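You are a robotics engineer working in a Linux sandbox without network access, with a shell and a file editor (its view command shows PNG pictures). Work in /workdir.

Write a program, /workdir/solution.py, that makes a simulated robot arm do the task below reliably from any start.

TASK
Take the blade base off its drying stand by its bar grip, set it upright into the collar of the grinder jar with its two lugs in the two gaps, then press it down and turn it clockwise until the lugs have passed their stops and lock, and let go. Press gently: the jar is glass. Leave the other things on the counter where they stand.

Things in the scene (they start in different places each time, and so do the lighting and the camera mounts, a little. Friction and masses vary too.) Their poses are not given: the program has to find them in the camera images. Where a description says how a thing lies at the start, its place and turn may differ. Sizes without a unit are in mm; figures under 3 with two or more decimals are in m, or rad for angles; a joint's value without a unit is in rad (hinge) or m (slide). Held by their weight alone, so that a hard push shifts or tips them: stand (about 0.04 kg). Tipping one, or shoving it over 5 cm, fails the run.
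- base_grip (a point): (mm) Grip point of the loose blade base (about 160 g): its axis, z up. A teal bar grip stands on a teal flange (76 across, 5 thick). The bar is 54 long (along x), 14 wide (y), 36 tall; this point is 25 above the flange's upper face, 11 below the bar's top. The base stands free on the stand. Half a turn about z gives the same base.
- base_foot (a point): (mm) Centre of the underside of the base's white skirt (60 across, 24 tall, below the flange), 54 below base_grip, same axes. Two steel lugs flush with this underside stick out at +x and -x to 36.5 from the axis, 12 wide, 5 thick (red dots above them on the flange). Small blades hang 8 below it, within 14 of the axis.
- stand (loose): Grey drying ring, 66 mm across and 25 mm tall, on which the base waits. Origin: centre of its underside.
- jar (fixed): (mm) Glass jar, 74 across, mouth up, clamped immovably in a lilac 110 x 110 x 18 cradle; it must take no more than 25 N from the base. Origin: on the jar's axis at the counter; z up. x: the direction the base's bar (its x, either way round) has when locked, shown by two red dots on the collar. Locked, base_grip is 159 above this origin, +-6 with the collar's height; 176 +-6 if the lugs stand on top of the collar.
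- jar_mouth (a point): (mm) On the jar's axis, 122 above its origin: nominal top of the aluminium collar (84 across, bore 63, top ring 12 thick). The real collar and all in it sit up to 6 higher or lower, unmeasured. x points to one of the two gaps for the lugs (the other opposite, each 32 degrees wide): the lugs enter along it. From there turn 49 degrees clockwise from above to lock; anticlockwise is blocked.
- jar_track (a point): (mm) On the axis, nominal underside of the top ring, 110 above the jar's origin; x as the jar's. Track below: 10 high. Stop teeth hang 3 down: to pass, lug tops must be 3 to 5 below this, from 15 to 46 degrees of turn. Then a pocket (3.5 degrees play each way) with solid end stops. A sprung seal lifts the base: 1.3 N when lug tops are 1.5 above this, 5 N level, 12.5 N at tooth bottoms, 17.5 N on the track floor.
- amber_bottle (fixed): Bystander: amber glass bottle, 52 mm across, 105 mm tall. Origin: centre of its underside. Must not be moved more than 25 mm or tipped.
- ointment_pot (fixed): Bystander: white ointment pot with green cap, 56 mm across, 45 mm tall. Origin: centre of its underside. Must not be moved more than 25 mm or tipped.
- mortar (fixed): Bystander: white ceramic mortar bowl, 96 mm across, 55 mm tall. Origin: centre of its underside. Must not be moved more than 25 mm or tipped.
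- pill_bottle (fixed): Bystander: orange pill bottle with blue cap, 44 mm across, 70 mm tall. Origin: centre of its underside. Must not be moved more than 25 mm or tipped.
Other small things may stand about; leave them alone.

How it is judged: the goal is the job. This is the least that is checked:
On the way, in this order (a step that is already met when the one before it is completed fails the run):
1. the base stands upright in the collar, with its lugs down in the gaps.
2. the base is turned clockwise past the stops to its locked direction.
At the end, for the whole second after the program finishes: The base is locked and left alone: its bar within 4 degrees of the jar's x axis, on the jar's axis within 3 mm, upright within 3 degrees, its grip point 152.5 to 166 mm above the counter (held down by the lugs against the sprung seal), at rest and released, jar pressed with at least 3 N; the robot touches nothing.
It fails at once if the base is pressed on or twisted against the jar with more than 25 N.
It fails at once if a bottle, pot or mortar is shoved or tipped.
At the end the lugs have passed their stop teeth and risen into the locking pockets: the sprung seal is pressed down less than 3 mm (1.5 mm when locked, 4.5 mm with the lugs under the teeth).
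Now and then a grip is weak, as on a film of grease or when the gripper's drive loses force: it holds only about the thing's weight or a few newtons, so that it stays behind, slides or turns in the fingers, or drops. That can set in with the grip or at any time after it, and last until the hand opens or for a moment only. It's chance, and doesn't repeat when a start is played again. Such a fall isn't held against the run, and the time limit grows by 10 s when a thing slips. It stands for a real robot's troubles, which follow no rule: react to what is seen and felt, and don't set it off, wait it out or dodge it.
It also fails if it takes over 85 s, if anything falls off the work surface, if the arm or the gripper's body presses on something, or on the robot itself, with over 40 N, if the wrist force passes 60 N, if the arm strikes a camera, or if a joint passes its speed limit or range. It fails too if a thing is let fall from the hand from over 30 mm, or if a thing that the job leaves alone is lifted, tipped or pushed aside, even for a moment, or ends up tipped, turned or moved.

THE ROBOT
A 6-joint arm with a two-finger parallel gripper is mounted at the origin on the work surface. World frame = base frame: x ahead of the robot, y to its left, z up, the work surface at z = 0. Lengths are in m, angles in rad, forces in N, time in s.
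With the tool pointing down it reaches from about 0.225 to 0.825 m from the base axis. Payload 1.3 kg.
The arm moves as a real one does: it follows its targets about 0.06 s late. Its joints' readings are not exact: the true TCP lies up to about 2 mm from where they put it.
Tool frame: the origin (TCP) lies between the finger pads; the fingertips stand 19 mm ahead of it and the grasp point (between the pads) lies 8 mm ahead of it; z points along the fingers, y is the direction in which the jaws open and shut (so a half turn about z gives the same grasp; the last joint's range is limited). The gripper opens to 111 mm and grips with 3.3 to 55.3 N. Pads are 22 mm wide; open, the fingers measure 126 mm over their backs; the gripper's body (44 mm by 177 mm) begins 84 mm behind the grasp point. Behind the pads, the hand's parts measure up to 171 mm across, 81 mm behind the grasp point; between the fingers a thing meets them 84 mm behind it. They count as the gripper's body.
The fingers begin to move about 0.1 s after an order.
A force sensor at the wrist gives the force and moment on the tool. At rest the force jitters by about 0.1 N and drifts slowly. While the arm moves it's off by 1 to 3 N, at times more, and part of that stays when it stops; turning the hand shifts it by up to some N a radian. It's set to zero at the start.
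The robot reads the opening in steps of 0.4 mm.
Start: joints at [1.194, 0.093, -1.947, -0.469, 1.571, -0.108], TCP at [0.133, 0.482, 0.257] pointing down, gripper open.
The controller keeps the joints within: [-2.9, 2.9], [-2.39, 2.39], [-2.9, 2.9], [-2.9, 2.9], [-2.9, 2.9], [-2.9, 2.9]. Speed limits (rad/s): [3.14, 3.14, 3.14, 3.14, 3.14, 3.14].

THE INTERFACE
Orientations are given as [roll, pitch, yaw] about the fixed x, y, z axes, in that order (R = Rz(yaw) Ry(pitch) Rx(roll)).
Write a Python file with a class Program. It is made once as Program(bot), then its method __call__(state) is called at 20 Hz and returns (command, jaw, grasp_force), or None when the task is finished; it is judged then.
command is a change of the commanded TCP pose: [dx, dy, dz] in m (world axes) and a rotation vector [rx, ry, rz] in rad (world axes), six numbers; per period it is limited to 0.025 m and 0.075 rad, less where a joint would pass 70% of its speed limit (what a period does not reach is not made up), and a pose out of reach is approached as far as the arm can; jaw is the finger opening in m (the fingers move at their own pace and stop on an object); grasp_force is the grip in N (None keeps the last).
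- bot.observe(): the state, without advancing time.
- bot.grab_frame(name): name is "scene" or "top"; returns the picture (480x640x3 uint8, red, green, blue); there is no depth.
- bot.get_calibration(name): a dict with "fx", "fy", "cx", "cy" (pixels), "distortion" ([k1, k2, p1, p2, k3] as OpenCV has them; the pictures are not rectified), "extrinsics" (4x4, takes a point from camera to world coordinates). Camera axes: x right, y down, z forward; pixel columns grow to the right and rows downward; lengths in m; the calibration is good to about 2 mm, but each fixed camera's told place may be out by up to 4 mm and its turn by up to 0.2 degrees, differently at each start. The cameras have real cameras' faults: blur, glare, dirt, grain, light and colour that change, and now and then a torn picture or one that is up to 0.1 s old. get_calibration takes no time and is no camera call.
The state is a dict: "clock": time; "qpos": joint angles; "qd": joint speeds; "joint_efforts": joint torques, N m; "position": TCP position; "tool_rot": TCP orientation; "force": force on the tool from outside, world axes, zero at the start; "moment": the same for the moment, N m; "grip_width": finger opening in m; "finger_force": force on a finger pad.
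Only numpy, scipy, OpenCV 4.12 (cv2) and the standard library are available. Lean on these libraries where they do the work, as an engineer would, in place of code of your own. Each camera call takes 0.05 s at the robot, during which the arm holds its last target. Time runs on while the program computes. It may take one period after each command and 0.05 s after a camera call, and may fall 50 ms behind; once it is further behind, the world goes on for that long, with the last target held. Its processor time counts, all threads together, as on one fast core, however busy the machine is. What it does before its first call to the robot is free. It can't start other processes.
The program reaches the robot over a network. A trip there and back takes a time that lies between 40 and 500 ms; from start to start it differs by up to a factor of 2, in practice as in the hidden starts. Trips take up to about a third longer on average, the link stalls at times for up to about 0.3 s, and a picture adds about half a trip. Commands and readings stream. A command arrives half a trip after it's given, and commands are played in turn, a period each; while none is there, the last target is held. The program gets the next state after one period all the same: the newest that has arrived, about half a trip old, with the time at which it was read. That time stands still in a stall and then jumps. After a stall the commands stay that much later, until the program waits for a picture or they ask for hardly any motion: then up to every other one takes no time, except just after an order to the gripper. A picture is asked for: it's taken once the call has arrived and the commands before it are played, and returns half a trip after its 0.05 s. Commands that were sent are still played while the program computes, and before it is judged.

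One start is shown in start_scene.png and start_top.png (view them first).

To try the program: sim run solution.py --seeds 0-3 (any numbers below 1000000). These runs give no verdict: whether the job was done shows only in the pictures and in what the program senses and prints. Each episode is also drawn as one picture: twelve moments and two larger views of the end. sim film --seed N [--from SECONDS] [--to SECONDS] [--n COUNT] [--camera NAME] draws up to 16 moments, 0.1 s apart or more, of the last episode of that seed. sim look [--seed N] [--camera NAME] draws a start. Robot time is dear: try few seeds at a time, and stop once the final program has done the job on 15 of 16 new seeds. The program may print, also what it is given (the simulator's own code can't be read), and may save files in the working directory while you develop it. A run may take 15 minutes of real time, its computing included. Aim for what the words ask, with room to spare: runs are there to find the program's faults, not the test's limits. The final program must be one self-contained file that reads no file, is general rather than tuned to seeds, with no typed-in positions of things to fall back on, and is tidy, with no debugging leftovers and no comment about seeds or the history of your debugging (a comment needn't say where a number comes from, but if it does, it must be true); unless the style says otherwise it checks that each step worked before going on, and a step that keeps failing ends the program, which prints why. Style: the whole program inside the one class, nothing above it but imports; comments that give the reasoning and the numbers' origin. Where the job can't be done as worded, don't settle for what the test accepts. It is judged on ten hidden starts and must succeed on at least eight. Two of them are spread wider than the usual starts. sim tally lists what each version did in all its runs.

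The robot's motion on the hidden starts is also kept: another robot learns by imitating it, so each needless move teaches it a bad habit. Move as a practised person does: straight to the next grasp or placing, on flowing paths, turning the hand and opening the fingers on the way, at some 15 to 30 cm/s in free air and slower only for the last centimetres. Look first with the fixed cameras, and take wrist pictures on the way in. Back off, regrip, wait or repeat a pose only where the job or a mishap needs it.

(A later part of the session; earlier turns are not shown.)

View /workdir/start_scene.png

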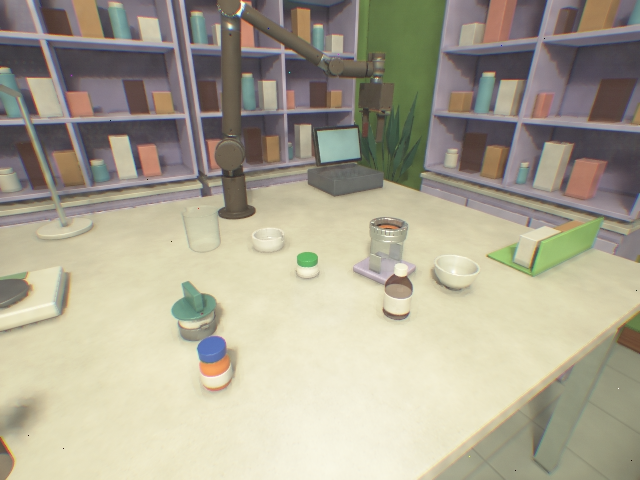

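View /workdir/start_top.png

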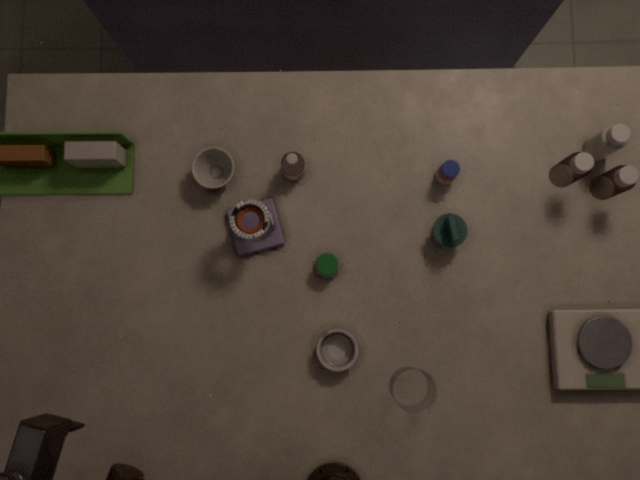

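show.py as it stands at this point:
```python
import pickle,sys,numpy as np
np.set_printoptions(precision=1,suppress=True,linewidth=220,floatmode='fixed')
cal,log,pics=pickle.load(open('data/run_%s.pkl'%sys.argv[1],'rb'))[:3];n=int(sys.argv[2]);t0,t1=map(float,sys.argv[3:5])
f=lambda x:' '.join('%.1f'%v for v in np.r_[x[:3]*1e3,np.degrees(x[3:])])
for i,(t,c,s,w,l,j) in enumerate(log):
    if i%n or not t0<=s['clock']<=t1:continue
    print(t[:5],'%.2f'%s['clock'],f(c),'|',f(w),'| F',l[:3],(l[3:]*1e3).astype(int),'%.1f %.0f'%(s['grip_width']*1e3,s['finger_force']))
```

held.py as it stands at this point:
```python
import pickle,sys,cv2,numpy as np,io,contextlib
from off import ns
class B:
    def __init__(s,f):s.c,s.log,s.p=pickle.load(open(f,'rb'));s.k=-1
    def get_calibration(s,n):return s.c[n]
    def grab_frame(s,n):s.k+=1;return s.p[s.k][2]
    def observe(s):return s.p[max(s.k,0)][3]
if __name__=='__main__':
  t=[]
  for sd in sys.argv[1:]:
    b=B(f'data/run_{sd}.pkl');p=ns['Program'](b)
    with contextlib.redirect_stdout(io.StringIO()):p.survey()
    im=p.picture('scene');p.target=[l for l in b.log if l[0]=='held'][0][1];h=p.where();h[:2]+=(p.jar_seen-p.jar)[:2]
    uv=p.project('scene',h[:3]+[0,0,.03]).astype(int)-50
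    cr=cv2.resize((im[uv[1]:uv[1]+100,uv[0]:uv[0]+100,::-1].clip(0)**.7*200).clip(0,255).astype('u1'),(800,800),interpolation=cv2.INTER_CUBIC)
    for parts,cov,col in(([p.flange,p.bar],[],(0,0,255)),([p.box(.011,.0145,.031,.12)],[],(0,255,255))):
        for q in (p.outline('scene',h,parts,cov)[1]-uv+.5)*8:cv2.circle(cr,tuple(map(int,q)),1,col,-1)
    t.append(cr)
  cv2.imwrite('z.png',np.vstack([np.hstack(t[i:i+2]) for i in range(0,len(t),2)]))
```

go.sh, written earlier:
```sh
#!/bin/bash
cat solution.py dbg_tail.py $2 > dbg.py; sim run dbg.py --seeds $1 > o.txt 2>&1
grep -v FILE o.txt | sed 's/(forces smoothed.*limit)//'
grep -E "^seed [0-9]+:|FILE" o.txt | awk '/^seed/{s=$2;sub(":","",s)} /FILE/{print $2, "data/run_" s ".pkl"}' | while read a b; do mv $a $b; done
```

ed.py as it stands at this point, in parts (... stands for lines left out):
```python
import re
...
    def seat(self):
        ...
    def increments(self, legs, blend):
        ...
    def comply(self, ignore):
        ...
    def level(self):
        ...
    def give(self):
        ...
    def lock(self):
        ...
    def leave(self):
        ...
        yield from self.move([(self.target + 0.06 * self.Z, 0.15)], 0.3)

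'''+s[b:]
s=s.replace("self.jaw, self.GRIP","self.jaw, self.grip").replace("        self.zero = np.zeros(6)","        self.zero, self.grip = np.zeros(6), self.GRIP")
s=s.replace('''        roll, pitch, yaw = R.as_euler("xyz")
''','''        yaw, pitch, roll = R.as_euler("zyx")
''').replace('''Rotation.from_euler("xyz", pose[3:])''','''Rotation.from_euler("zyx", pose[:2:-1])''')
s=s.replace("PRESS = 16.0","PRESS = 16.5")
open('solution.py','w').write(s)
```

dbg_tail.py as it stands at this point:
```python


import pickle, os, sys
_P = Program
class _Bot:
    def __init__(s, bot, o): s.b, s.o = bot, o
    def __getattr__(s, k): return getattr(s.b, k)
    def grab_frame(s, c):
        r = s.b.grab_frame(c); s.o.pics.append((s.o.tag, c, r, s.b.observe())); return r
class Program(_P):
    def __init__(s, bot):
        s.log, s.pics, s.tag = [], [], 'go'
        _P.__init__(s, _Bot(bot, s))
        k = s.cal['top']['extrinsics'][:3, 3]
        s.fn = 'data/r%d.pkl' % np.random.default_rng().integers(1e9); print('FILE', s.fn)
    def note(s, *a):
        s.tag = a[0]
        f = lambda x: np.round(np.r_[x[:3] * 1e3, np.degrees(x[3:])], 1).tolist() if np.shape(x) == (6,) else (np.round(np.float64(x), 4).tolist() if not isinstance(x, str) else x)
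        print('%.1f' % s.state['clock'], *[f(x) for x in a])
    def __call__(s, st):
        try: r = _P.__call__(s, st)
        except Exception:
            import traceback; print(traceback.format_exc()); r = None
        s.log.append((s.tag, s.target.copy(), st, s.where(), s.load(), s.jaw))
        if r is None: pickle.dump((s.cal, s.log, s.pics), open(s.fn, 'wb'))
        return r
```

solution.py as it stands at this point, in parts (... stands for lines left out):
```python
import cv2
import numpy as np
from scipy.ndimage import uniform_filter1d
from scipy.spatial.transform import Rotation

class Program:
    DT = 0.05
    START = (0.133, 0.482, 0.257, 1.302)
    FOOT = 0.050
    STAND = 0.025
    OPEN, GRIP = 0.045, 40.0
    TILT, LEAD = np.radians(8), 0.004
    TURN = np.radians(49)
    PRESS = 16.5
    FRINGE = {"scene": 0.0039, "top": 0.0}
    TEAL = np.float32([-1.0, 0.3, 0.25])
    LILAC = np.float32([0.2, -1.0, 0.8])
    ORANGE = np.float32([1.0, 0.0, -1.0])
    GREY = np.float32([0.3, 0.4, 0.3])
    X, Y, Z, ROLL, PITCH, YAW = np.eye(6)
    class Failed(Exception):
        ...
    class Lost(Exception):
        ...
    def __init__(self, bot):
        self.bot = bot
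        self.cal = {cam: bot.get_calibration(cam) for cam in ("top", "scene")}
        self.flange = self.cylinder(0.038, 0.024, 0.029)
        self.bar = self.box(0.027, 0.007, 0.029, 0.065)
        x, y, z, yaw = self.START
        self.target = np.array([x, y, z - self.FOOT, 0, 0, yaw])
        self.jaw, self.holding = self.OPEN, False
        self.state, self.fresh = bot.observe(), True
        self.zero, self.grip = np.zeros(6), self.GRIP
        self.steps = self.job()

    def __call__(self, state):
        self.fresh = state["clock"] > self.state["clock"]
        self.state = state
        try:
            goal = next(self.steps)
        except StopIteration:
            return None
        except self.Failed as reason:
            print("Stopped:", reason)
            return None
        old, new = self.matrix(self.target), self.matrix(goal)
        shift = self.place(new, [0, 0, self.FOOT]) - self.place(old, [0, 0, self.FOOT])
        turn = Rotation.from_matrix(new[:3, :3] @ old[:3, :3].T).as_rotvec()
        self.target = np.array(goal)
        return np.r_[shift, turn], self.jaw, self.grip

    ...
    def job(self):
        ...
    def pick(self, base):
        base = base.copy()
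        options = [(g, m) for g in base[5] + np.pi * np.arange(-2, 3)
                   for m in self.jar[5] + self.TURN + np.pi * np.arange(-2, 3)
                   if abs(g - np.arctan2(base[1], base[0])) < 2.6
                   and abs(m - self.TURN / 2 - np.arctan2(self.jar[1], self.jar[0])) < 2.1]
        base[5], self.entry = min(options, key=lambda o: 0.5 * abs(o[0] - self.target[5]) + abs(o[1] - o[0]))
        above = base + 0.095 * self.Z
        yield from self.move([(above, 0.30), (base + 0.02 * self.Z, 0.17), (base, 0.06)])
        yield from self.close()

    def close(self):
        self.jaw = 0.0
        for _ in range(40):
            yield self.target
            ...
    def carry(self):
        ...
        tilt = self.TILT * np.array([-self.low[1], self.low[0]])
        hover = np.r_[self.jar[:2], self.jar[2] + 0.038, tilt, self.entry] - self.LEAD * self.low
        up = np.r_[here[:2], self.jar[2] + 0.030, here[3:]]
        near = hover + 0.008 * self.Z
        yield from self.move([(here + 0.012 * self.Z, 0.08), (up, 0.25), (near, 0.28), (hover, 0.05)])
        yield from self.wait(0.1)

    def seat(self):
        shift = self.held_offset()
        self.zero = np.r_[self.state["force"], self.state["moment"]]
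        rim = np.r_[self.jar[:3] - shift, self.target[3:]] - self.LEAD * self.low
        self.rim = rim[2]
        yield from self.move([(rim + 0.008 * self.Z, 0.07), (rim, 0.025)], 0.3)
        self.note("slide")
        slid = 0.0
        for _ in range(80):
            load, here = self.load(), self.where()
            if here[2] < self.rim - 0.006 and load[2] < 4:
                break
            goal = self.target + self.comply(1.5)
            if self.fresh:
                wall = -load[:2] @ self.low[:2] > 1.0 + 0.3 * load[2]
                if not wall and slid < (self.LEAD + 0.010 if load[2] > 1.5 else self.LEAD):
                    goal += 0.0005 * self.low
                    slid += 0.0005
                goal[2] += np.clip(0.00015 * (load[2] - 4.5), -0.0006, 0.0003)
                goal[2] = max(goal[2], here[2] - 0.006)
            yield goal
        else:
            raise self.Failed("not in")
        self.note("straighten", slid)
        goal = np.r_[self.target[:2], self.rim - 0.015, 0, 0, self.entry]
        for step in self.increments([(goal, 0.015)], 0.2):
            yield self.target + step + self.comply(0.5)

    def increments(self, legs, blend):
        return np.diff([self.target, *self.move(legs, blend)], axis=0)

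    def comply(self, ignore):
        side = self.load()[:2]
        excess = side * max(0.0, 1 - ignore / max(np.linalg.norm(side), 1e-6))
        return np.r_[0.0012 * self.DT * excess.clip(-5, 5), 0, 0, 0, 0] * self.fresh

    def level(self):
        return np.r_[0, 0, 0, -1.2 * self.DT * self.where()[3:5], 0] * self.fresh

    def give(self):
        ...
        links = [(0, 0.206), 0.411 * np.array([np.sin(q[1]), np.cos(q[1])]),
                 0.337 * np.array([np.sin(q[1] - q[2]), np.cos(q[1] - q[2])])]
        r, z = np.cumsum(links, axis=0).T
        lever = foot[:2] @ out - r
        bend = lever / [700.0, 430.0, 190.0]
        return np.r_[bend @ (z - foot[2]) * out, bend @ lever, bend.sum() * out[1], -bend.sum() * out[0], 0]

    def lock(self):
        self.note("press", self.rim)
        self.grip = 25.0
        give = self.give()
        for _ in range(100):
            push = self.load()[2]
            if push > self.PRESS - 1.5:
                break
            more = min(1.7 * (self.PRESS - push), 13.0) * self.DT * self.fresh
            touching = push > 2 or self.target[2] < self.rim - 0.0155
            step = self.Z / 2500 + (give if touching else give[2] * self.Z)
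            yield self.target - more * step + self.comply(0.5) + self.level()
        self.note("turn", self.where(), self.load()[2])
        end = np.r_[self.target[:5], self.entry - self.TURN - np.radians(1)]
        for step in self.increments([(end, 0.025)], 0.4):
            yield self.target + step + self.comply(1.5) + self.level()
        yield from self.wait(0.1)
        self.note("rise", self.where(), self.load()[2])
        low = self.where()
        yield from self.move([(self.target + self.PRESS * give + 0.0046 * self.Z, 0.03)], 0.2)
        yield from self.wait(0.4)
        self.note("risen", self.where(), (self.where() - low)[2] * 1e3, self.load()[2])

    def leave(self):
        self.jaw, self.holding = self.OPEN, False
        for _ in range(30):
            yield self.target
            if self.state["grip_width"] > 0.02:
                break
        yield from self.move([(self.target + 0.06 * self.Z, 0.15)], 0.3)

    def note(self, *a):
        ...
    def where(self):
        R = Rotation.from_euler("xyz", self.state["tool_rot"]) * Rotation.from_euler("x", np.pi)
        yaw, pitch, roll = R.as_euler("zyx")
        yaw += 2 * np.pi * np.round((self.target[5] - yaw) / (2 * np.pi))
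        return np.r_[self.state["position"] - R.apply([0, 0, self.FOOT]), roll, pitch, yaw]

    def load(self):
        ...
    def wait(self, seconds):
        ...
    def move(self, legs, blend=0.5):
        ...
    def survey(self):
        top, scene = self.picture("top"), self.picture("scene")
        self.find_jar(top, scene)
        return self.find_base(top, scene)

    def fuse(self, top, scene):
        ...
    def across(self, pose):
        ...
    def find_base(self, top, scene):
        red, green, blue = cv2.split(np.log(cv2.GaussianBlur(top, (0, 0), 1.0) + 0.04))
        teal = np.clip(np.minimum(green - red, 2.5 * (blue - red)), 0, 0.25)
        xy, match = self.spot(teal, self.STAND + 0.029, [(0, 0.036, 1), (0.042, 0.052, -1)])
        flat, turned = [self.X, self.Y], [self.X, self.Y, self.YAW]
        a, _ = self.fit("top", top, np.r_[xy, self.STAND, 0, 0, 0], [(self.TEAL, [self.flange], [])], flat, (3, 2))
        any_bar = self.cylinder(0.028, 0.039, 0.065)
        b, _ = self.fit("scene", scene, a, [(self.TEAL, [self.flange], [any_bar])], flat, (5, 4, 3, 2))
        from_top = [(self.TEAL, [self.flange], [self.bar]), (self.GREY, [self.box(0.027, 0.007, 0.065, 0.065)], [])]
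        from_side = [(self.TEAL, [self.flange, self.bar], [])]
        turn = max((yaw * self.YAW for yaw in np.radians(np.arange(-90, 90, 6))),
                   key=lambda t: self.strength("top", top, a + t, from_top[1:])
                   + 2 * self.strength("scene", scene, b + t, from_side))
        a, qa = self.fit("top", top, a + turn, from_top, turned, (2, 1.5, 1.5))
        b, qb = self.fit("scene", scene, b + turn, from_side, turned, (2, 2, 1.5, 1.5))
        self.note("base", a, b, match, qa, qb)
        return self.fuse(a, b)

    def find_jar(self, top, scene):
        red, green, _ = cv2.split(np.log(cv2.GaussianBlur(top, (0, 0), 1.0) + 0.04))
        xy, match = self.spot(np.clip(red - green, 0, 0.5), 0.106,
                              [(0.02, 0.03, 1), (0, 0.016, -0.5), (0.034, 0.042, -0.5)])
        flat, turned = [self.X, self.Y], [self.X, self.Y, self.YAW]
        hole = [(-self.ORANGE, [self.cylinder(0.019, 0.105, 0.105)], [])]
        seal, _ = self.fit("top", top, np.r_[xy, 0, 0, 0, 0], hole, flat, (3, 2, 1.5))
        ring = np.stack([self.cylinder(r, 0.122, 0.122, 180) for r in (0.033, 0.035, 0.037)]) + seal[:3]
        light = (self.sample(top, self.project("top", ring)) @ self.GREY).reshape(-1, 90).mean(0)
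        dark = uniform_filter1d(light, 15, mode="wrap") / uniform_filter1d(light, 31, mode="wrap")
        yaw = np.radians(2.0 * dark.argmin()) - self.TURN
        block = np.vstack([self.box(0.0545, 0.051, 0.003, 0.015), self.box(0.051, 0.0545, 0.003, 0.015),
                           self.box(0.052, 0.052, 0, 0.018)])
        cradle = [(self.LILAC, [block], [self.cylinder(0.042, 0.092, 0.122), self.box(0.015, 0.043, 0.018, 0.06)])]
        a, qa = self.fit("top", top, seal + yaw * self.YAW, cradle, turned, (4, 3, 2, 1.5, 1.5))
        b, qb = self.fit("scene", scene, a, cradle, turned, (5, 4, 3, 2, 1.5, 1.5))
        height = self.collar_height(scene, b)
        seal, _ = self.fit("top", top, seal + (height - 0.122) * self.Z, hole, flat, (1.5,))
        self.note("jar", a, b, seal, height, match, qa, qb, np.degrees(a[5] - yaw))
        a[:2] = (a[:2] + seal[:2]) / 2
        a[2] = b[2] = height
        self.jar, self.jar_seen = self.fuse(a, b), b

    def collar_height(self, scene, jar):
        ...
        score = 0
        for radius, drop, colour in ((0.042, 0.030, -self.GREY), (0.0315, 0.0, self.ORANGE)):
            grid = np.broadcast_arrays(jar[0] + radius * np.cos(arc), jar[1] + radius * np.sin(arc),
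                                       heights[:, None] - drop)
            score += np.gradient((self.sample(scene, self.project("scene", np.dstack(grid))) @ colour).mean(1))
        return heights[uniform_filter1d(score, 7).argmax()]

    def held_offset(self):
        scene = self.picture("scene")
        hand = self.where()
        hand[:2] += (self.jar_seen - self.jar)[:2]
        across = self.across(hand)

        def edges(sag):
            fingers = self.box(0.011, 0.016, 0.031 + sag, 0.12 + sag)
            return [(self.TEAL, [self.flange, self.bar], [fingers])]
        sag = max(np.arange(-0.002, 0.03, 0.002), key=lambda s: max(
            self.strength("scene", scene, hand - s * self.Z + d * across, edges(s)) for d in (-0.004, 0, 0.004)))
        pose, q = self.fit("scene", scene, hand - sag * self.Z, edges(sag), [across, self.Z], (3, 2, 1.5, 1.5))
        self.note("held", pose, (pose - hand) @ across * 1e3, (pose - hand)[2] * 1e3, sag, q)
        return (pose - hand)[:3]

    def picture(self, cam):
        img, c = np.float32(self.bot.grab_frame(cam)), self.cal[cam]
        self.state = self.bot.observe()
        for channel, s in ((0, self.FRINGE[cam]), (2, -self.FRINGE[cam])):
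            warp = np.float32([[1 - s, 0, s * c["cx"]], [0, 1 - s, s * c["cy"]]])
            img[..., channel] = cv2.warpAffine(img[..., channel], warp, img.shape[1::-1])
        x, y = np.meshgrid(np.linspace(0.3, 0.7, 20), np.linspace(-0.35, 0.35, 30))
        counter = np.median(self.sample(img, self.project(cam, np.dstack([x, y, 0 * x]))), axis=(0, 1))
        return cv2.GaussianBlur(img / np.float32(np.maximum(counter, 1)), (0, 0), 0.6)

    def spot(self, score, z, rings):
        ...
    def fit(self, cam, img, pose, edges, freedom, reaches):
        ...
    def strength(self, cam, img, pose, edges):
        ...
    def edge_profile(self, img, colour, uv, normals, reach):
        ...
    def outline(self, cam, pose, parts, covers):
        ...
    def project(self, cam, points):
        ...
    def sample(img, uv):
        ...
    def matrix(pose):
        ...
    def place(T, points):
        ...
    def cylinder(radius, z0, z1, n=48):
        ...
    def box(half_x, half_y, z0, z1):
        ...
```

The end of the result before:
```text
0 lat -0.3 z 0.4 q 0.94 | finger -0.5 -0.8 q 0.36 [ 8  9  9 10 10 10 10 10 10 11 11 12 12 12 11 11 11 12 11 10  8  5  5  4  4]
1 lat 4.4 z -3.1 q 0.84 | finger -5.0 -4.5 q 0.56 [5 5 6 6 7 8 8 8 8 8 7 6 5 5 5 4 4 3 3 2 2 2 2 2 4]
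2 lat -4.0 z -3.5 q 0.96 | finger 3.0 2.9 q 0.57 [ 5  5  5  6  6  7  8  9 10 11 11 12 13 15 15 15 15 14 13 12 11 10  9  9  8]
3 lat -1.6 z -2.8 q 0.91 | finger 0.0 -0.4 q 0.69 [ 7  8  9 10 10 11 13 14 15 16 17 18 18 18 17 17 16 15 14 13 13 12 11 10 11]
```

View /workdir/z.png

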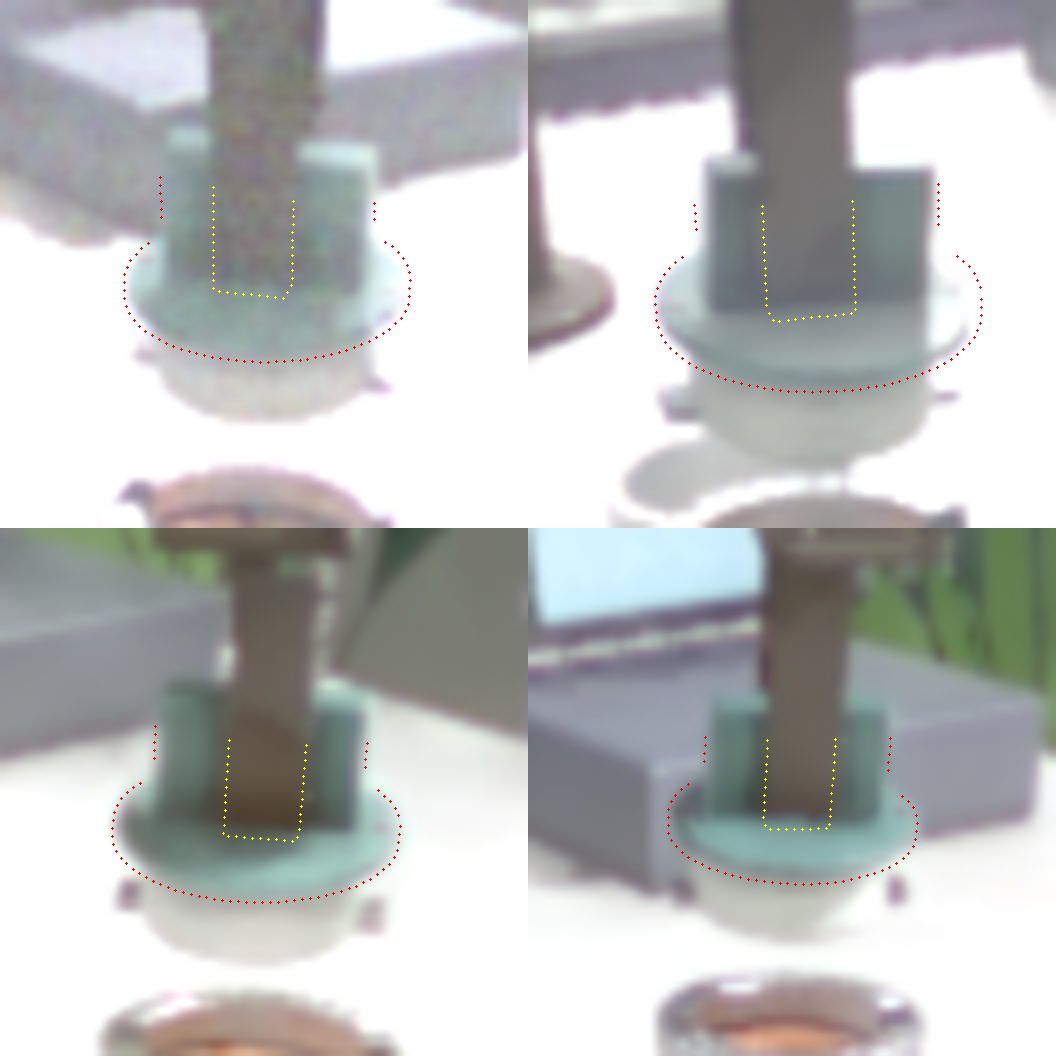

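```bash
cd /workdir; cat > ed.py <<'E'
s=open('solution.py').read()
def sub(a,b,new):
    global s
    i=s.index(a);j=s.index(b,i);s=s[:i]+new+s[j:]
def rep(a,b):
    global s
    assert a in s,a
    s=s.replace(a,b)
sub("    def seat(self):","    def increments",'''    def seat(self):
        rim = self.aim()
        self.rim = rim[2]
        self.zero = np.r_[self.state["force"], self.state["moment"]]
        legs = [(rim + 0.018 * self.Z, 0.07), (rim + 0.007 * self.Z, 0.04), (rim - 0.012 * self.Z, 0.012)]
        for goal in self.move(legs, 0.3):
            if goal[2] < self.rim - 0.007 or self.where()[2] < self.rim + 0.012 and np.linalg.norm(self.load()[:3]) > 2.5:
                break
            yield goal
        self.note("slide", self.where(), self.load()[:3])
        for _ in range(140):
            load, here = self.load(), self.where()
            if here[2] < self.rim - 0.006 and load[2] < 4:
                break
            goal = self.target + self.comply(1.0)
            if self.fresh:
                if load[2] > 2 + np.linalg.norm(load[:2]):
                    goal += 0.0004 * self.low * (-1 if self.contact() @ self.low[:2] > 0.015 else 1)
                goal[2] += np.clip(0.00015 * (load[2] - 4.0), -0.0006, 0.0006)
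                goal[2] = max(goal[2], here[2] - 0.006)
            yield goal
        else:
            raise self.Failed("not in")
        self.note("straighten", self.where() - rim, self.load()[:3])
        goal = np.r_[self.target[:2], self.rim - 0.014, 0, 0, self.entry] + self.LEAD * self.low
        for step in self.increments([(goal, 0.012)], 0.2):
            yield self.target + step + self.comply(1.0)

    def contact(self):
        load = self.load()
        moment = load[3:] + np.cross(0.24 * self.matrix(self.where())[:, 2], load[:3])
        return np.array([-moment[1], moment[0]]) / load[2]

''')
sub("    def lock(self):","    def leave",'''    def heading_for(self, give):
        squeeze = self.where()[2] - self.target[2] + self.load()[2] / 2500
        return squeeze / (give[2] + 1 / 2500)

    def lock(self):
        self.note("press", self.rim)
        self.grip = 25.0
        give, aim = self.give(), self.PRESS
        for _ in range(120):
            push, coming = self.load()[2], self.heading_for(give)
            if push > self.PRESS - 2:
                break
            if coming > aim - 1.5:
                aim += 0.5 * self.DT * (self.PRESS - push) * (push > 8)
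            more = np.clip(5 * (aim - coming), 0, 14.0) * self.DT * self.fresh
            touching = push > 2 or self.target[2] < self.rim - 0.0165
            step = self.Z / 2500 + (give if touching else give[2] * self.Z)
            yield self.target - more * step + self.comply(1.0)
        self.note("turn", self.where(), self.load()[:3], self.heading_for(give), aim)
        end = np.r_[self.target[:5], self.entry - self.TURN - np.radians(1)]
        for step in self.increments([(end, 0.025)], 0.4):
            push = self.load()[2]
            ease = (push - np.clip(push, self.PRESS - 1, self.PRESS + 1.5)) * self.DT * self.fresh
            yield self.target + step + ease * give + self.comply(2.0) + self.level()
        self.note("rise", self.where(), self.load()[:3], self.load()[5])
        low = self.where()
        for _ in range(80):
            if self.load()[2] < 4:
                break
            less = np.clip(6 * (self.heading_for(give) + 0.5), 2, 30.0) * self.DT * self.fresh
            yield self.target + less * (give + self.Z / 2500)
        self.note("risen", self.where(), (self.where() - low)[2] * 1e3, self.load()[:3], (self.where()[2] + 0.017 - self.rim) * 1e3)

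''')
sub("    def held_offset(self):","    def picture",'''    def aim(self):
        scene = self.picture("scene")
        hand = self.where()
        across, along = self.across(hand), np.r_[self.matrix(hand)[:, 0], 0, 0, 0]

        def edges(sag):
            covers = [self.box(0.011, 0.016, 0.031 + sag, 0.12), self.box(0.03, 0.008, 0.062, 0.07)]
            return [(self.TEAL, [self.flange, self.bar], covers)]
        down = -np.r_[self.matrix(hand)[:, 2], 0, 0, 0]
        sag = max(np.arange(-0.002, 0.03, 0.002), key=lambda s: max(
            self.strength("scene", scene, hand + s * down + d * across, edges(s)) for d in (-0.004, 0, 0.004)))
        base, q = self.fit("scene", scene, hand + sag * down, edges(sag), [across, down], (3, 2, 1.5, 1.5))
        side = 0.011 * np.sign(self.matrix(hand)[:, 1] @ self.low[:3])
        finger = [(self.FINGER, [self.box(0.0095, 0.004, 0.031, 0.1) + [0, side, 0]], [self.box(0.03, 0.016, 0.064, 0.12)])]
        slide = max(np.arange(-0.01, 0.0101, 0.0005), key=lambda d: self.strength("scene", scene, base - d * along, finger))
        drop = (base - hand) @ down
        # rows
        shift = (base - hand - drop * down - slide * along) @ across
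        rows = np.array([across[:2] / 0.0006, self.bar_at_pick / 0.0015, [1 / 0.0025, 0], [0, 1 / 0.0025]])
        error = np.linalg.lstsq(rows, [-shift / 0.0006, (slide + self.pick_gap) / 0.0015, 0, 0])[0]
        self.note("held", drop * 1e3, slide * 1e3, shift * 1e3, error * 1e3, q, self.low[:2] @ error * 1e3)
        self.set_grasp(np.array([-slide, 0, self.FOOT + drop]))
        return np.r_[self.jar[:2] + error, self.jar[2], self.target[3:]] - self.LEAD * self.low

    def set_grasp(self, tcp):
        self.target = self.target + np.r_[self.matrix(self.target)[:, :3] @ (self.tcp - tcp), 0, 0, 0]
        self.tcp = tcp

''')
rep("        old, new = self.matrix(self.target), self.matrix(goal)\n","        old, new = self.matrix(self.target), self.matrix(goal)\n")
rep("self.place(new, [0, 0, self.FOOT]) - self.place(old, [0, 0, self.FOOT])","self.place(new, self.tcp) - self.place(old, self.tcp)")
rep("R.apply([0, 0, self.FOOT])","R.apply(self.tcp)")
rep("        self.jaw, self.holding = self.OPEN, False\n        self.state,","        self.tcp = np.array([0, 0, self.FOOT])\n        self.jaw, self.holding = self.OPEN, False\n        self.state,")
rep("    GREY =","    FINGER = np.float32([1.0, -0.8, -0.2])\n    GREY =")
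rep("np.radians(8), 0.004","np.radians(8), 0.0013")
rep("PRESS = 16.5","PRESS = 16.0")
rep('''        return self.find_base(top, scene)
''','''        return self.find_base(top, scene)
''')
rep('''        self.jar, self.jar_seen = self.fuse(a, b), b
''','''        self.jar = self.fuse(a, b)
        for cam, seen in (("top", a), ("scene", b)):
            self.cal[cam]["extrinsics"][:2, 3] += (self.jar - seen)[:2]
''')
rep('''        return self.fuse(a, b)

    def find_jar''','''        return np.r_[a[:5], (a[5] + 2 * b[5]) / 3]

    def find_jar''')
rep('''        yield from self.close()

''','''        yield from self.close()
        self.bar_at_pick = self.matrix(base)[:2, 0]
        self.pick_gap = (self.where() - base)[:2] @ self.bar_at_pick
        self.note("gripped", self.where() - base)

''')
rep('''bot.get_calibration(cam) for''','''copy.deepcopy(bot.get_calibration(cam)) for''')
s="import copy\n\n"+s
open('solution.py','w').write(s)
E
python3 ed.py; sed -i 's/pickle.dump((s.cal,/pickle.dump(({c: s.bot.get_calibration(c) for c in s.cal},/' dbg_tail.py; ./go.sh 0-3 | grep -v " jar \| base "
```

```text
seed 0: ran (17.21 s, 0.07 s of it while the program computed)
  peaks : {'wrist_N': 18.66, 'joint_speed': 0.27}
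  printed:
    5.1 gripped [-0.2, -0.2, 0.7, -0.0, -0.0, -0.1]
    7.9 held 0.171 3.0 -2.5069 [2.5547, 1.0784] 0.9403 0.723
    9.7 slide [541.8, 89.2, 123.9, 6.3, 4.9, 38.0] [-0.4033, -0.4213, -0.1776]
    9.9 straighten [-0.2, 0.0, -6.4, 0.0, -0.0, -0.0] [-0.5784, -0.3041, 0.0212]
    10.6 press 0.1273
    11.8 turn [539.7, 88.0, 105.9, 0.1, 0.3, 37.9] [-1.0895, -0.3261, 14.5986] 14.9621 16.0647
    13.6 rise [540.7, 87.5, 104.8, -0.1, -0.1, -7.9] [-0.1654, -1.6598, 18.1969] 0.1395
    14.6 risen [539.9, 87.1, 109.7, 0.1, 0.3, -11.8] 4.9272 [3.3366, -1.7074, 3.8016] -0.5476
seed 1: ran (16.9 s, 0.07 s of it while the program computed)
  peaks : {'wrist_N': 19.64, 'joint_speed': 0.52}
  printed:
    4.4 gripped [-0.2, 0.2, 0.6, 0.0, -0.0, 0.0]
    7.2 held -0.8899 6.0 -0.6439 [4.1094, -1.1313] 1.0 4.2616
    8.9 slide [529.2, -88.8, 120.6, 2.1, 7.5, 75.5] [-0.4805, -0.4284, 2.4941]
    9.6 straighten [1.6, 0.6, -6.6, 0.0, -0.2, -0.0] [4.6731, -0.4477, 1.5958]
    10.2 press 0.1205
    11.2 turn [530.5, -88.6, 101.0, -0.0, 0.2, 76.4] [0.2768, 0.0667, 14.672] 14.2298 16.0
    13.0 rise [533.2, -89.8, 99.7, -0.1, -0.1, 29.6] [-1.4343, 0.322, 18.4855] 0.0894
    14.3 risen [530.6, -89.0, 104.6, 0.1, 0.3, 25.6] 4.9459 [0.0791, -0.5592, 3.8535] 1.1291
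seed 2: ran (16.91 s, 0.07 s of it while the program computed)
  peaks : {'wrist_N': 21.56, 'joint_speed': 0.29}
  printed:
    4.6 gripped [-0.1, 0.5, 0.6, -0.1, -0.0, 0.1]
    7.2 held 4.0081 -0.5 -1.9318 [0.0204, 2.318] 0.9412 -1.7408
    8.9 slide [581.6, 171.0, 119.0, 6.0, 5.3, 40.8] [-1.2406, -0.3178, 0.1174]
    9.2 straighten [-1.1, 0.1, -6.7, -0.0, 0.1, 0.0] [-2.966, -0.6517, 0.6348]
    9.9 press 0.1218
    11.3 turn [578.7, 168.6, 96.7, -0.1, 0.4, 40.8] [-0.363, -0.1163, 14.7723] 15.1518 16.0567
    13.0 rise [580.3, 168.6, 95.4, 0.1, -0.3, -2.1] [-0.6711, -0.3648, 20.7274] 0.1093
    14.3 risen [578.7, 168.4, 100.4, 0.0, 0.3, -9.2] 4.9986 [4.0257, 1.3178, 3.263] -4.332
seed 3: ran (16.9 s, 0.07 s of it while the program computed)
  peaks : {'wrist_N': 18.34, 'joint_speed': 0.26}
  printed:
    5.0 gripped [0.4, 1.3, 0.6, 0.2, -0.1, -0.0]
    7.9 held 2.657 0.5 -1.6078 [0.9327, 1.2013] 0.9138 0.2269
    9.7 slide [455.4, 156.9, 116.8, 3.9, 7.0, 60.8] [-0.5229, 0.1258, 0.2989]
    9.9 straighten [-0.7, 0.8, -6.0, 0.1, 0.1, 0.0] [-1.0443, 0.3441, 0.4772]
    10.5 press 0.121
    11.7 turn [453.5, 155.2, 98.5, -0.1, 0.4, 60.5] [-0.5809, 0.0408, 14.3625] 14.35 16.0
    13.5 rise [454.2, 155.8, 97.4, 0.0, -0.0, 13.6] [0.3665, -0.2272, 17.1109] 0.0884
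    14.5 risen [453.1, 155.7, 102.3, -0.0, 0.3, 11.1] 4.9092 [2.925, 1.2462, 3.9475] -1.7084
seed 0 drawn, picture: /workdir/pics/film_28_0.png
seed 1 drawn, picture: /workdir/pics/film_28_1.png
seed 2 drawn, picture: /workdir/pics/film_28_2.png
seed 3 drawn, picture: /workdir/pics/film_28_3.png
4 run
```

```bash
cd /workdir; python3 show.py 2 2 7 14.6; cat > held3.py <<'E'
from held import *
t=[]
for sd in sys.argv[1:]:
    b=B(f'data/run_{sd}.pkl');p=ns['Program'](b)
    with contextlib.redirect_stdout(io.StringIO()):base=p.survey()
    im=p.picture('scene');p.target=[l for l in b.log if l[0]=='held'][0][1];h=p.where()
    uv=p.project('scene',h[:3]+[0,0,-.005]).astype(int)-45
    cr=cv2.resize((im[uv[1]:uv[1]+90,uv[0]:uv[0]+90,::-1].clip(0)**.7*210).clip(0,255).astype('u1'),(900,900),interpolation=cv2.INTER_CUBIC)
    for ps,parts,col in((h,[p.flange,p.bar],(0,0,255)),(h,[p.cylinder(.03,0,.024)],(0,255,255)),(p.jar,[p.cylinder(.042,-.03,0)],(255,0,0)),(p.jar,[p.cylinder(.0315,0,0)],(255,0,0))):
        for q in (p.outline('scene',ps,parts,[])[1]-uv+.5)*10:cv2.circle(cr,tuple(map(int,q)),2,col,-1)
    t.append(cr)
cv2.imwrite('z.png',np.vstack([np.hstack(t[i:i+2]) for i in range(0,len(t),2)]))
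E
python3 held3.py 1 2
```

View /workdir/z.png

```text
held 7.19 581.7 168.6 154.8 6.1 5.2 40.8 | 580.4 170.0 156.0 5.9 5.3 41.0 | F [-0.1 -0.1  0.1] [ 18   7 -19] 13.9 40
held 7.33 581.9 169.2 150.4 6.1 5.2 40.8 | 580.5 170.5 156.3 6.0 5.3 41.0 | F [-0.6 -0.1  0.0] [ 11   2 -13] 13.9 40
held 7.42 582.2 170.1 143.9 6.1 5.2 40.8 | 580.6 170.6 156.4 6.0 5.3 41.0 | F [-0.4 -0.2 -0.0] [-21   6 -22] 13.9 40
held 7.53 582.4 170.6 138.3 6.1 5.2 40.8 | 581.1 170.7 155.8 6.0 5.2 41.0 | F [-0.5 -0.3  0.2] [ 20  29 -16] 13.9 40
held 7.59 582.4 170.7 134.0 6.1 5.2 40.8 | 582.2 170.9 155.0 6.0 5.1 41.1 | F [-0.2 -0.3  0.7] [  2  32 -12] 13.9 40
held 7.70 582.4 170.7 130.4 6.1 5.2 40.8 | 585.6 171.5 152.0 6.1 4.7 41.1 | F [0.3 0.1 0.4] [ 17 -36 -21] 13.9 40
held 7.83 582.4 170.7 128.0 6.1 5.2 40.8 | 583.7 171.2 141.1 6.1 5.1 40.9 | F [-0.9 -1.5 -0.7] [-10  30 -20] 13.9 40
held 7.89 582.4 170.7 126.7 6.1 5.2 40.8 | 583.3 171.1 137.8 6.0 5.1 40.9 | F [-0.7 -1.0 -0.1] [-13  24  -4] 13.9 40
held 8.00 582.4 170.7 125.5 6.1 5.2 40.8 | 583.1 171.2 133.5 6.1 5.1 40.9 | F [-0.1 -0.1  0.6] [  6 -19 -17] 13.9 40
held 8.12 582.4 170.7 124.3 6.1 5.2 40.8 | 582.4 171.1 129.2 6.1 5.2 40.9 | F [0.0 0.2 0.5] [-11  19 -11] 13.9 40
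held 8.22 582.4 170.7 123.1 6.1 5.2 40.8 | 582.4 171.1 127.9 6.1 5.2 40.9 | F [-0.3 -0.2 -0.0] [-13   3  -6] 13.9 40
held 8.31 582.4 170.7 121.9 6.1 5.2 40.8 | 582.4 171.2 126.9 6.1 5.2 40.9 | F [-0.3  0.3 -0.3] [  8   2 -20] 13.9 40
held 8.43 582.4 170.7 120.7 6.1 5.2 40.8 | 582.3 171.1 125.4 6.1 5.2 40.9 | F [ 0.2 -0.3 -0.2] [ 2 24 -5] 13.9 40
held 8.53 582.4 170.7 119.5 6.1 5.2 40.8 | 582.2 171.1 124.2 6.1 5.2 40.9 | F [ 0.3 -0.4 -0.1] [-8  1 -8] 13.9 40
held 8.62 582.4 170.7 118.3 6.1 5.2 40.8 | 582.2 171.1 122.9 6.1 5.2 40.9 | F [-0.1 -0.4 -0.3] [-2 -6  0] 13.9 40
held 8.73 582.4 170.7 117.1 6.1 5.2 40.8 | 582.2 171.1 121.6 6.1 5.2 40.9 | F [ 0.4 -0.3 -0.7] [13  8  2] 13.9 40
held 8.82 582.4 170.7 115.9 6.1 5.2 40.8 | 582.1 170.9 120.6 6.1 5.2 40.8 | F [-0.4 -0.6  0.4] [ 19 127  12] 13.9 40
slide 8.93 582.4 170.7 114.7 6.1 5.2 40.8 | 581.6 171.0 119.0 6.0 5.3 40.8 | F [-1.2 -0.3  0.1] [-65 293  17] 13.9 40
slide 9.03 582.3 170.6 113.6 6.1 5.2 40.8 | 581.4 170.9 117.6 6.0 5.4 40.9 | F [-2.0 -0.8  0.4] [-73 422  29] 13.9 40
slide 9.12 582.2 170.6 112.6 6.1 5.2 40.8 | 581.4 170.7 116.4 6.0 5.4 40.8 | F [-2.3 -0.6  0.9] [-104  543   59] 13.9 40
strai 9.23 582.0 170.5 112.0 6.0 5.2 40.8 | 581.3 170.7 115.0 6.0 5.4 40.8 | F [-3.0 -0.7  0.6] [-113  701   70] 13.9 40
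strai 9.32 581.8 170.3 111.4 5.1 4.4 40.8 | 581.2 170.9 114.0 6.0 5.4 40.9 | F [-3.3 -1.0  0.9] [-160  805   73] 13.9 40
strai 9.42 581.7 170.0 110.5 3.8 3.3 40.8 | 581.1 171.0 113.1 6.0 5.4 40.9 | F [-4.1 -1.0  1.2] [-158  874   92] 13.9 40
strai 9.53 581.5 169.6 109.5 2.5 2.1 40.8 | 581.1 171.0 112.2 6.0 5.3 40.9 | F [-4.2 -1.3  0.8] [-119  885   86] 13.9 40
strai 9.59 581.1 169.3 108.6 1.2 1.0 40.8 | 581.1 170.9 111.7 6.0 5.1 40.9 | F [-5.6 -1.1  2.0] [ -42 1231  135] 13.9 40
strai 9.62 581.0 169.1 107.9 0.2 0.2 40.8 | 581.1 170.9 111.2 5.9 5.0 41.0 | F [-5.7 -1.0  1.9] [ -37 1233  133] 13.9 40
strai 9.82 580.8 169.0 107.8 0.0 0.0 40.8 | 580.9 170.6 105.7 3.7 3.3 40.8 | F [-2.0 -0.1 -0.9] [ 50 345  -9] 13.9 40
press 9.92 580.6 169.1 105.7 0.0 0.0 40.8 | 581.0 169.8 105.8 3.2 2.8 41.1 | F [-2.9  0.1 -0.5] [320 614  11] 13.9 40
press 10.00 580.0 169.0 103.7 -0.0 0.1 40.8 | 581.3 169.6 106.5 1.8 1.6 41.1 | F [-1.6  0.5  0.5] [132 273  -6] 13.9 40
press 10.12 579.0 168.8 101.7 -0.1 0.3 40.8 | 581.6 169.3 107.8 0.4 0.2 41.0 | F [-0.1 -0.2 -0.4] [117 128  -9] 13.9 40
press 10.22 577.9 168.6 99.7 -0.1 0.5 40.8 | 581.6 169.1 108.5 0.1 -0.1 40.9 | F [-0.3 -0.3  0.1] [121 155  -1] 13.9 25
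press 10.29 576.9 168.5 97.7 -0.1 0.7 40.8 | 581.5 169.0 108.1 0.0 -0.2 40.9 | F [ 0.3 -0.4 -0.4] [124  76  -7] 13.9 25
press 10.41 575.9 168.3 95.7 -0.2 0.9 40.8 | 581.0 168.9 107.3 0.0 -0.2 40.9 | F [-0.2 -0.2  0.0] [120 110 -11] 13.9 25
press 10.53 574.9 168.1 93.7 -0.2 1.1 40.8 | 579.8 168.6 106.1 -0.0 -0.1 40.8 | F [-0.2 -0.0 -0.4] [105 100  -5] 13.9 25
press 10.62 573.8 168.0 91.7 -0.2 1.3 40.8 | 579.1 168.6 105.1 -0.0 0.0 40.8 | F [-0.0  0.0  0.0] [124  98 -12] 13.9 25
press 10.72 572.9 167.8 89.7 -0.3 1.5 40.8 | 578.8 168.6 103.0 -0.0 0.1 40.8 | F [2.0 1.1 0.5] [ 230 -260   -6] 13.9 25
press 10.83 571.9 167.7 87.7 -0.3 1.7 40.8 | 578.8 168.6 101.2 -0.0 0.2 40.8 | F [ 0.8 -0.5  4.3] [ 187 -167    0] 13.9 25
press 10.93 570.9 167.5 85.7 -0.3 2.0 40.8 | 578.8 168.6 99.9 -0.0 0.3 40.8 | F [ 1.0 -0.3  7.2] [ 258 -222    1] 13.9 25
press 11.03 569.9 167.3 83.7 -0.4 2.2 40.8 | 578.7 168.6 98.7 -0.0 0.3 40.8 | F [ 1.1 -0.2  9.9] [ 262 -301  -19] 13.9 25
press 11.12 569.0 167.2 82.0 -0.4 2.3 40.8 | 578.7 168.6 97.8 -0.0 0.4 40.8 | F [ 0.5 -0.1 12.0] [ 248 -187   10] 13.9 25
press 11.22 568.5 167.1 80.9 -0.4 2.4 40.8 | 578.7 168.6 97.1 -0.1 0.4 40.8 | F [ 0.3 -0.4 13.7] [ 206 -120  -11] 13.9 25
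turn 11.32 568.5 167.1 80.9 -0.4 2.4 40.6 | 578.8 168.6 96.4 -0.1 0.4 40.8 | F [-1.0 -0.5 15.4] [158 128 -11] 13.9 25
turn 11.42 568.5 167.1 80.9 -0.4 2.4 39.2 | 578.8 168.6 95.6 -0.1 0.4 40.8 | F [-1.8 -0.8 17.4] [ 96 377  -9] 13.9 25
turn 11.52 568.4 167.0 81.2 -0.4 2.3 36.3 | 578.8 168.6 95.5 -0.1 0.3 40.8 | F [-4.7 -1.7 21.0] [-18 931 -10] 13.9 25
turn 11.61 568.3 166.9 81.8 -0.4 2.2 32.8 | 578.9 168.6 95.5 -0.1 0.3 40.8 | F [-6.1 -1.9 23.0] [ -91 1192   -8] 13.9 25
turn 11.72 568.2 166.8 82.4 -0.3 2.0 29.2 | 578.9 168.6 95.4 -0.1 0.2 40.7 | F [-5.8 -1.8 23.2] [ -80 1201   38] 13.9 25
turn 11.83 568.2 166.8 82.8 -0.3 2.0 25.6 | 579.6 168.9 95.4 0.0 0.0 39.3 | F [-3.5 -1.8 20.9] [ 10 871  79] 13.9 25
turn 11.93 568.4 166.8 83.0 -0.3 2.0 22.0 | 580.0 169.1 95.4 0.1 -0.1 36.8 | F [-1.4 -0.6 19.5] [107 437  88] 13.9 25
turn 12.02 568.5 166.8 83.2 -0.3 1.9 18.4 | 580.1 169.1 95.4 0.1 -0.2 33.7 | F [-1.1 -0.5 19.3] [119 388 117] 13.9 25
turn 12.13 568.7 166.8 83.4 -0.3 1.9 14.9 | 580.2 169.1 95.4 0.1 -0.3 29.6 | F [-0.4 -0.4 19.1] [109 413  75] 13.9 25
turn 12.23 568.9 166.9 83.7 -0.3 1.9 11.3 | 580.3 169.1 95.4 0.1 -0.3 26.0 | F [ 0.4 -1.5 20.5] [ 70 441 101] 13.9 25
turn 12.32 569.1 166.9 84.0 -0.3 1.9 7.7 | 580.3 169.0 95.4 0.1 -0.3 23.0 | F [-0.4 -0.7 20.4] [ 67 426  91] 13.9 25
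turn 12.42 569.3 166.9 84.3 -0.3 1.9 4.1 | 580.4 169.0 95.4 0.1 -0.3 19.4 | F [-0.9 -0.3 20.6] [ 64 385  82] 13.9 25
turn 12.53 569.5 167.0 84.5 -0.4 1.9 0.5 | 580.4 168.9 95.4 0.1 -0.3 15.2 | F [-0.5 -1.0 19.4] [ 76 371  85] 13.9 25
turn 12.62 569.7 167.0 84.8 -0.4 1.9 -3.0 | 580.4 168.9 95.4 0.1 -0.3 11.9 | F [-1.1 -1.6 20.5] [ 64 356  84] 13.9 25
turn 12.72 569.9 167.0 85.1 -0.4 1.9 -6.3 | 580.4 168.8 95.4 0.1 -0.3 8.6 | F [-0.2 -1.0 20.7] [ 72 374  81] 13.9 25
turn 12.82 570.1 167.1 85.4 -0.4 1.9 -8.4 | 580.4 168.8 95.4 0.1 -0.3 4.8 | F [-0.4  0.2 20.5] [ 89 331  85] 13.9 25
turn 12.93 570.3 167.1 85.7 -0.4 1.9 -9.1 | 580.4 168.7 95.4 0.1 -0.3 0.9 | F [-0.6 -0.6 20.5] [ 79 309 105] 13.9 25
rise 13.02 571.5 167.3 88.0 -0.3 1.7 -9.2 | 580.3 168.6 95.4 0.1 -0.3 -2.1 | F [-0.7 -0.4 20.7] [ 74 316 109] 13.9 25
rise 13.12 573.7 167.7 92.3 -0.2 1.2 -9.2 | 580.3 168.5 95.4 0.0 -0.2 -5.7 | F [-0.7 -0.5 20.7] [ 78 324 110] 13.9 25
rise 13.22 575.9 168.1 96.6 -0.2 0.8 -9.2 | 580.2 168.5 95.4 0.0 -0.2 -8.0 | F [-1.0 -0.7 19.5] [ 77 294  86] 13.9 25
rise 13.32 577.8 168.4 100.3 -0.1 0.4 -9.2 | 580.2 168.5 95.4 0.0 -0.1 -8.8 | F [-0.8 -0.3 19.4] [ 81 281 106] 13.9 25
rise 13.43 578.6 168.5 101.8 -0.1 0.3 -9.2 | 580.2 168.5 95.4 0.0 -0.1 -9.0 | F [-0.7 -0.6 17.3] [117 202  81] 13.9 25
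rise 13.53 578.9 168.5 102.3 -0.1 0.2 -9.2 | 580.1 168.5 96.5 0.0 -0.1 -9.1 | F [-0.0 -0.2 14.1] [160  12  68] 13.9 25
rise 13.62 579.0 168.6 102.6 -0.1 0.2 -9.2 | 580.0 168.5 97.8 0.0 0.0 -9.1 | F [ 1.9 -0.0 11.0] [ 268 -441   31] 13.9 25
rise 13.71 579.1 168.6 102.9 -0.1 0.1 -9.2 | 579.4 168.3 98.6 0.0 0.2 -9.2 | F [1.7 0.3 9.0] [ 305 -475   -8] 13.9 25
rise 13.82 579.3 168.6 103.2 -0.1 0.1 -9.2 | 579.3 168.3 99.2 0.0 0.2 -9.2 | F [1.8 0.2 7.6] [ 291 -421   11] 13.9 25
rise 13.89 579.4 168.6 103.5 -0.1 0.1 -9.2 | 579.2 168.3 99.2 0.0 0.2 -9.2 | F [1.7 0.4 7.5] [ 313 -410  -11] 13.9 25
rise 14.01 579.6 168.7 103.8 -0.0 0.1 -9.2 | 579.2 168.3 99.3 0.0 0.2 -9.2 | F [1.7 0.3 7.4] [ 294 -414  -27] 13.9 25
rise 14.12 579.7 168.7 104.0 -0.0 0.0 -9.2 | 579.0 168.3 99.4 0.0 0.3 -9.2 | F [2.6 0.6 6.6] [ 349 -564  -16] 13.9 25
rise 14.23 579.9 168.7 104.3 -0.0 -0.0 -9.2 | 578.7 168.4 100.1 0.0 0.3 -9.2 | F [3.5 1.2 4.2] [ 441 -860  -19] 13.9 25
risen 14.32 579.9 168.7 104.3 -0.0 -0.0 -9.2 | 578.6 168.4 100.5 -0.0 0.3 -9.2 | F [5.4 1.8 1.3] [  548 -1276   -15] 13.9 25
risen 14.42 579.9 168.7 104.3 -0.0 -0.0 -9.2 | 578.6 168.4 100.5 0.0 0.3 -9.2 | F [ 6.4  2.0 -0.1] [  616 -1524    12] 13.9 25
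risen 14.53 579.9 168.7 104.3 -0.0 -0.0 -9.2 | 578.6 168.4 100.5 -0.0 0.3 -9.2 | F [ 6.4  2.0 -0.5] [  623 -1562    -4] 13.9 25
FILE data/r111997539.pkl
FILE data/r934100342.pkl
```

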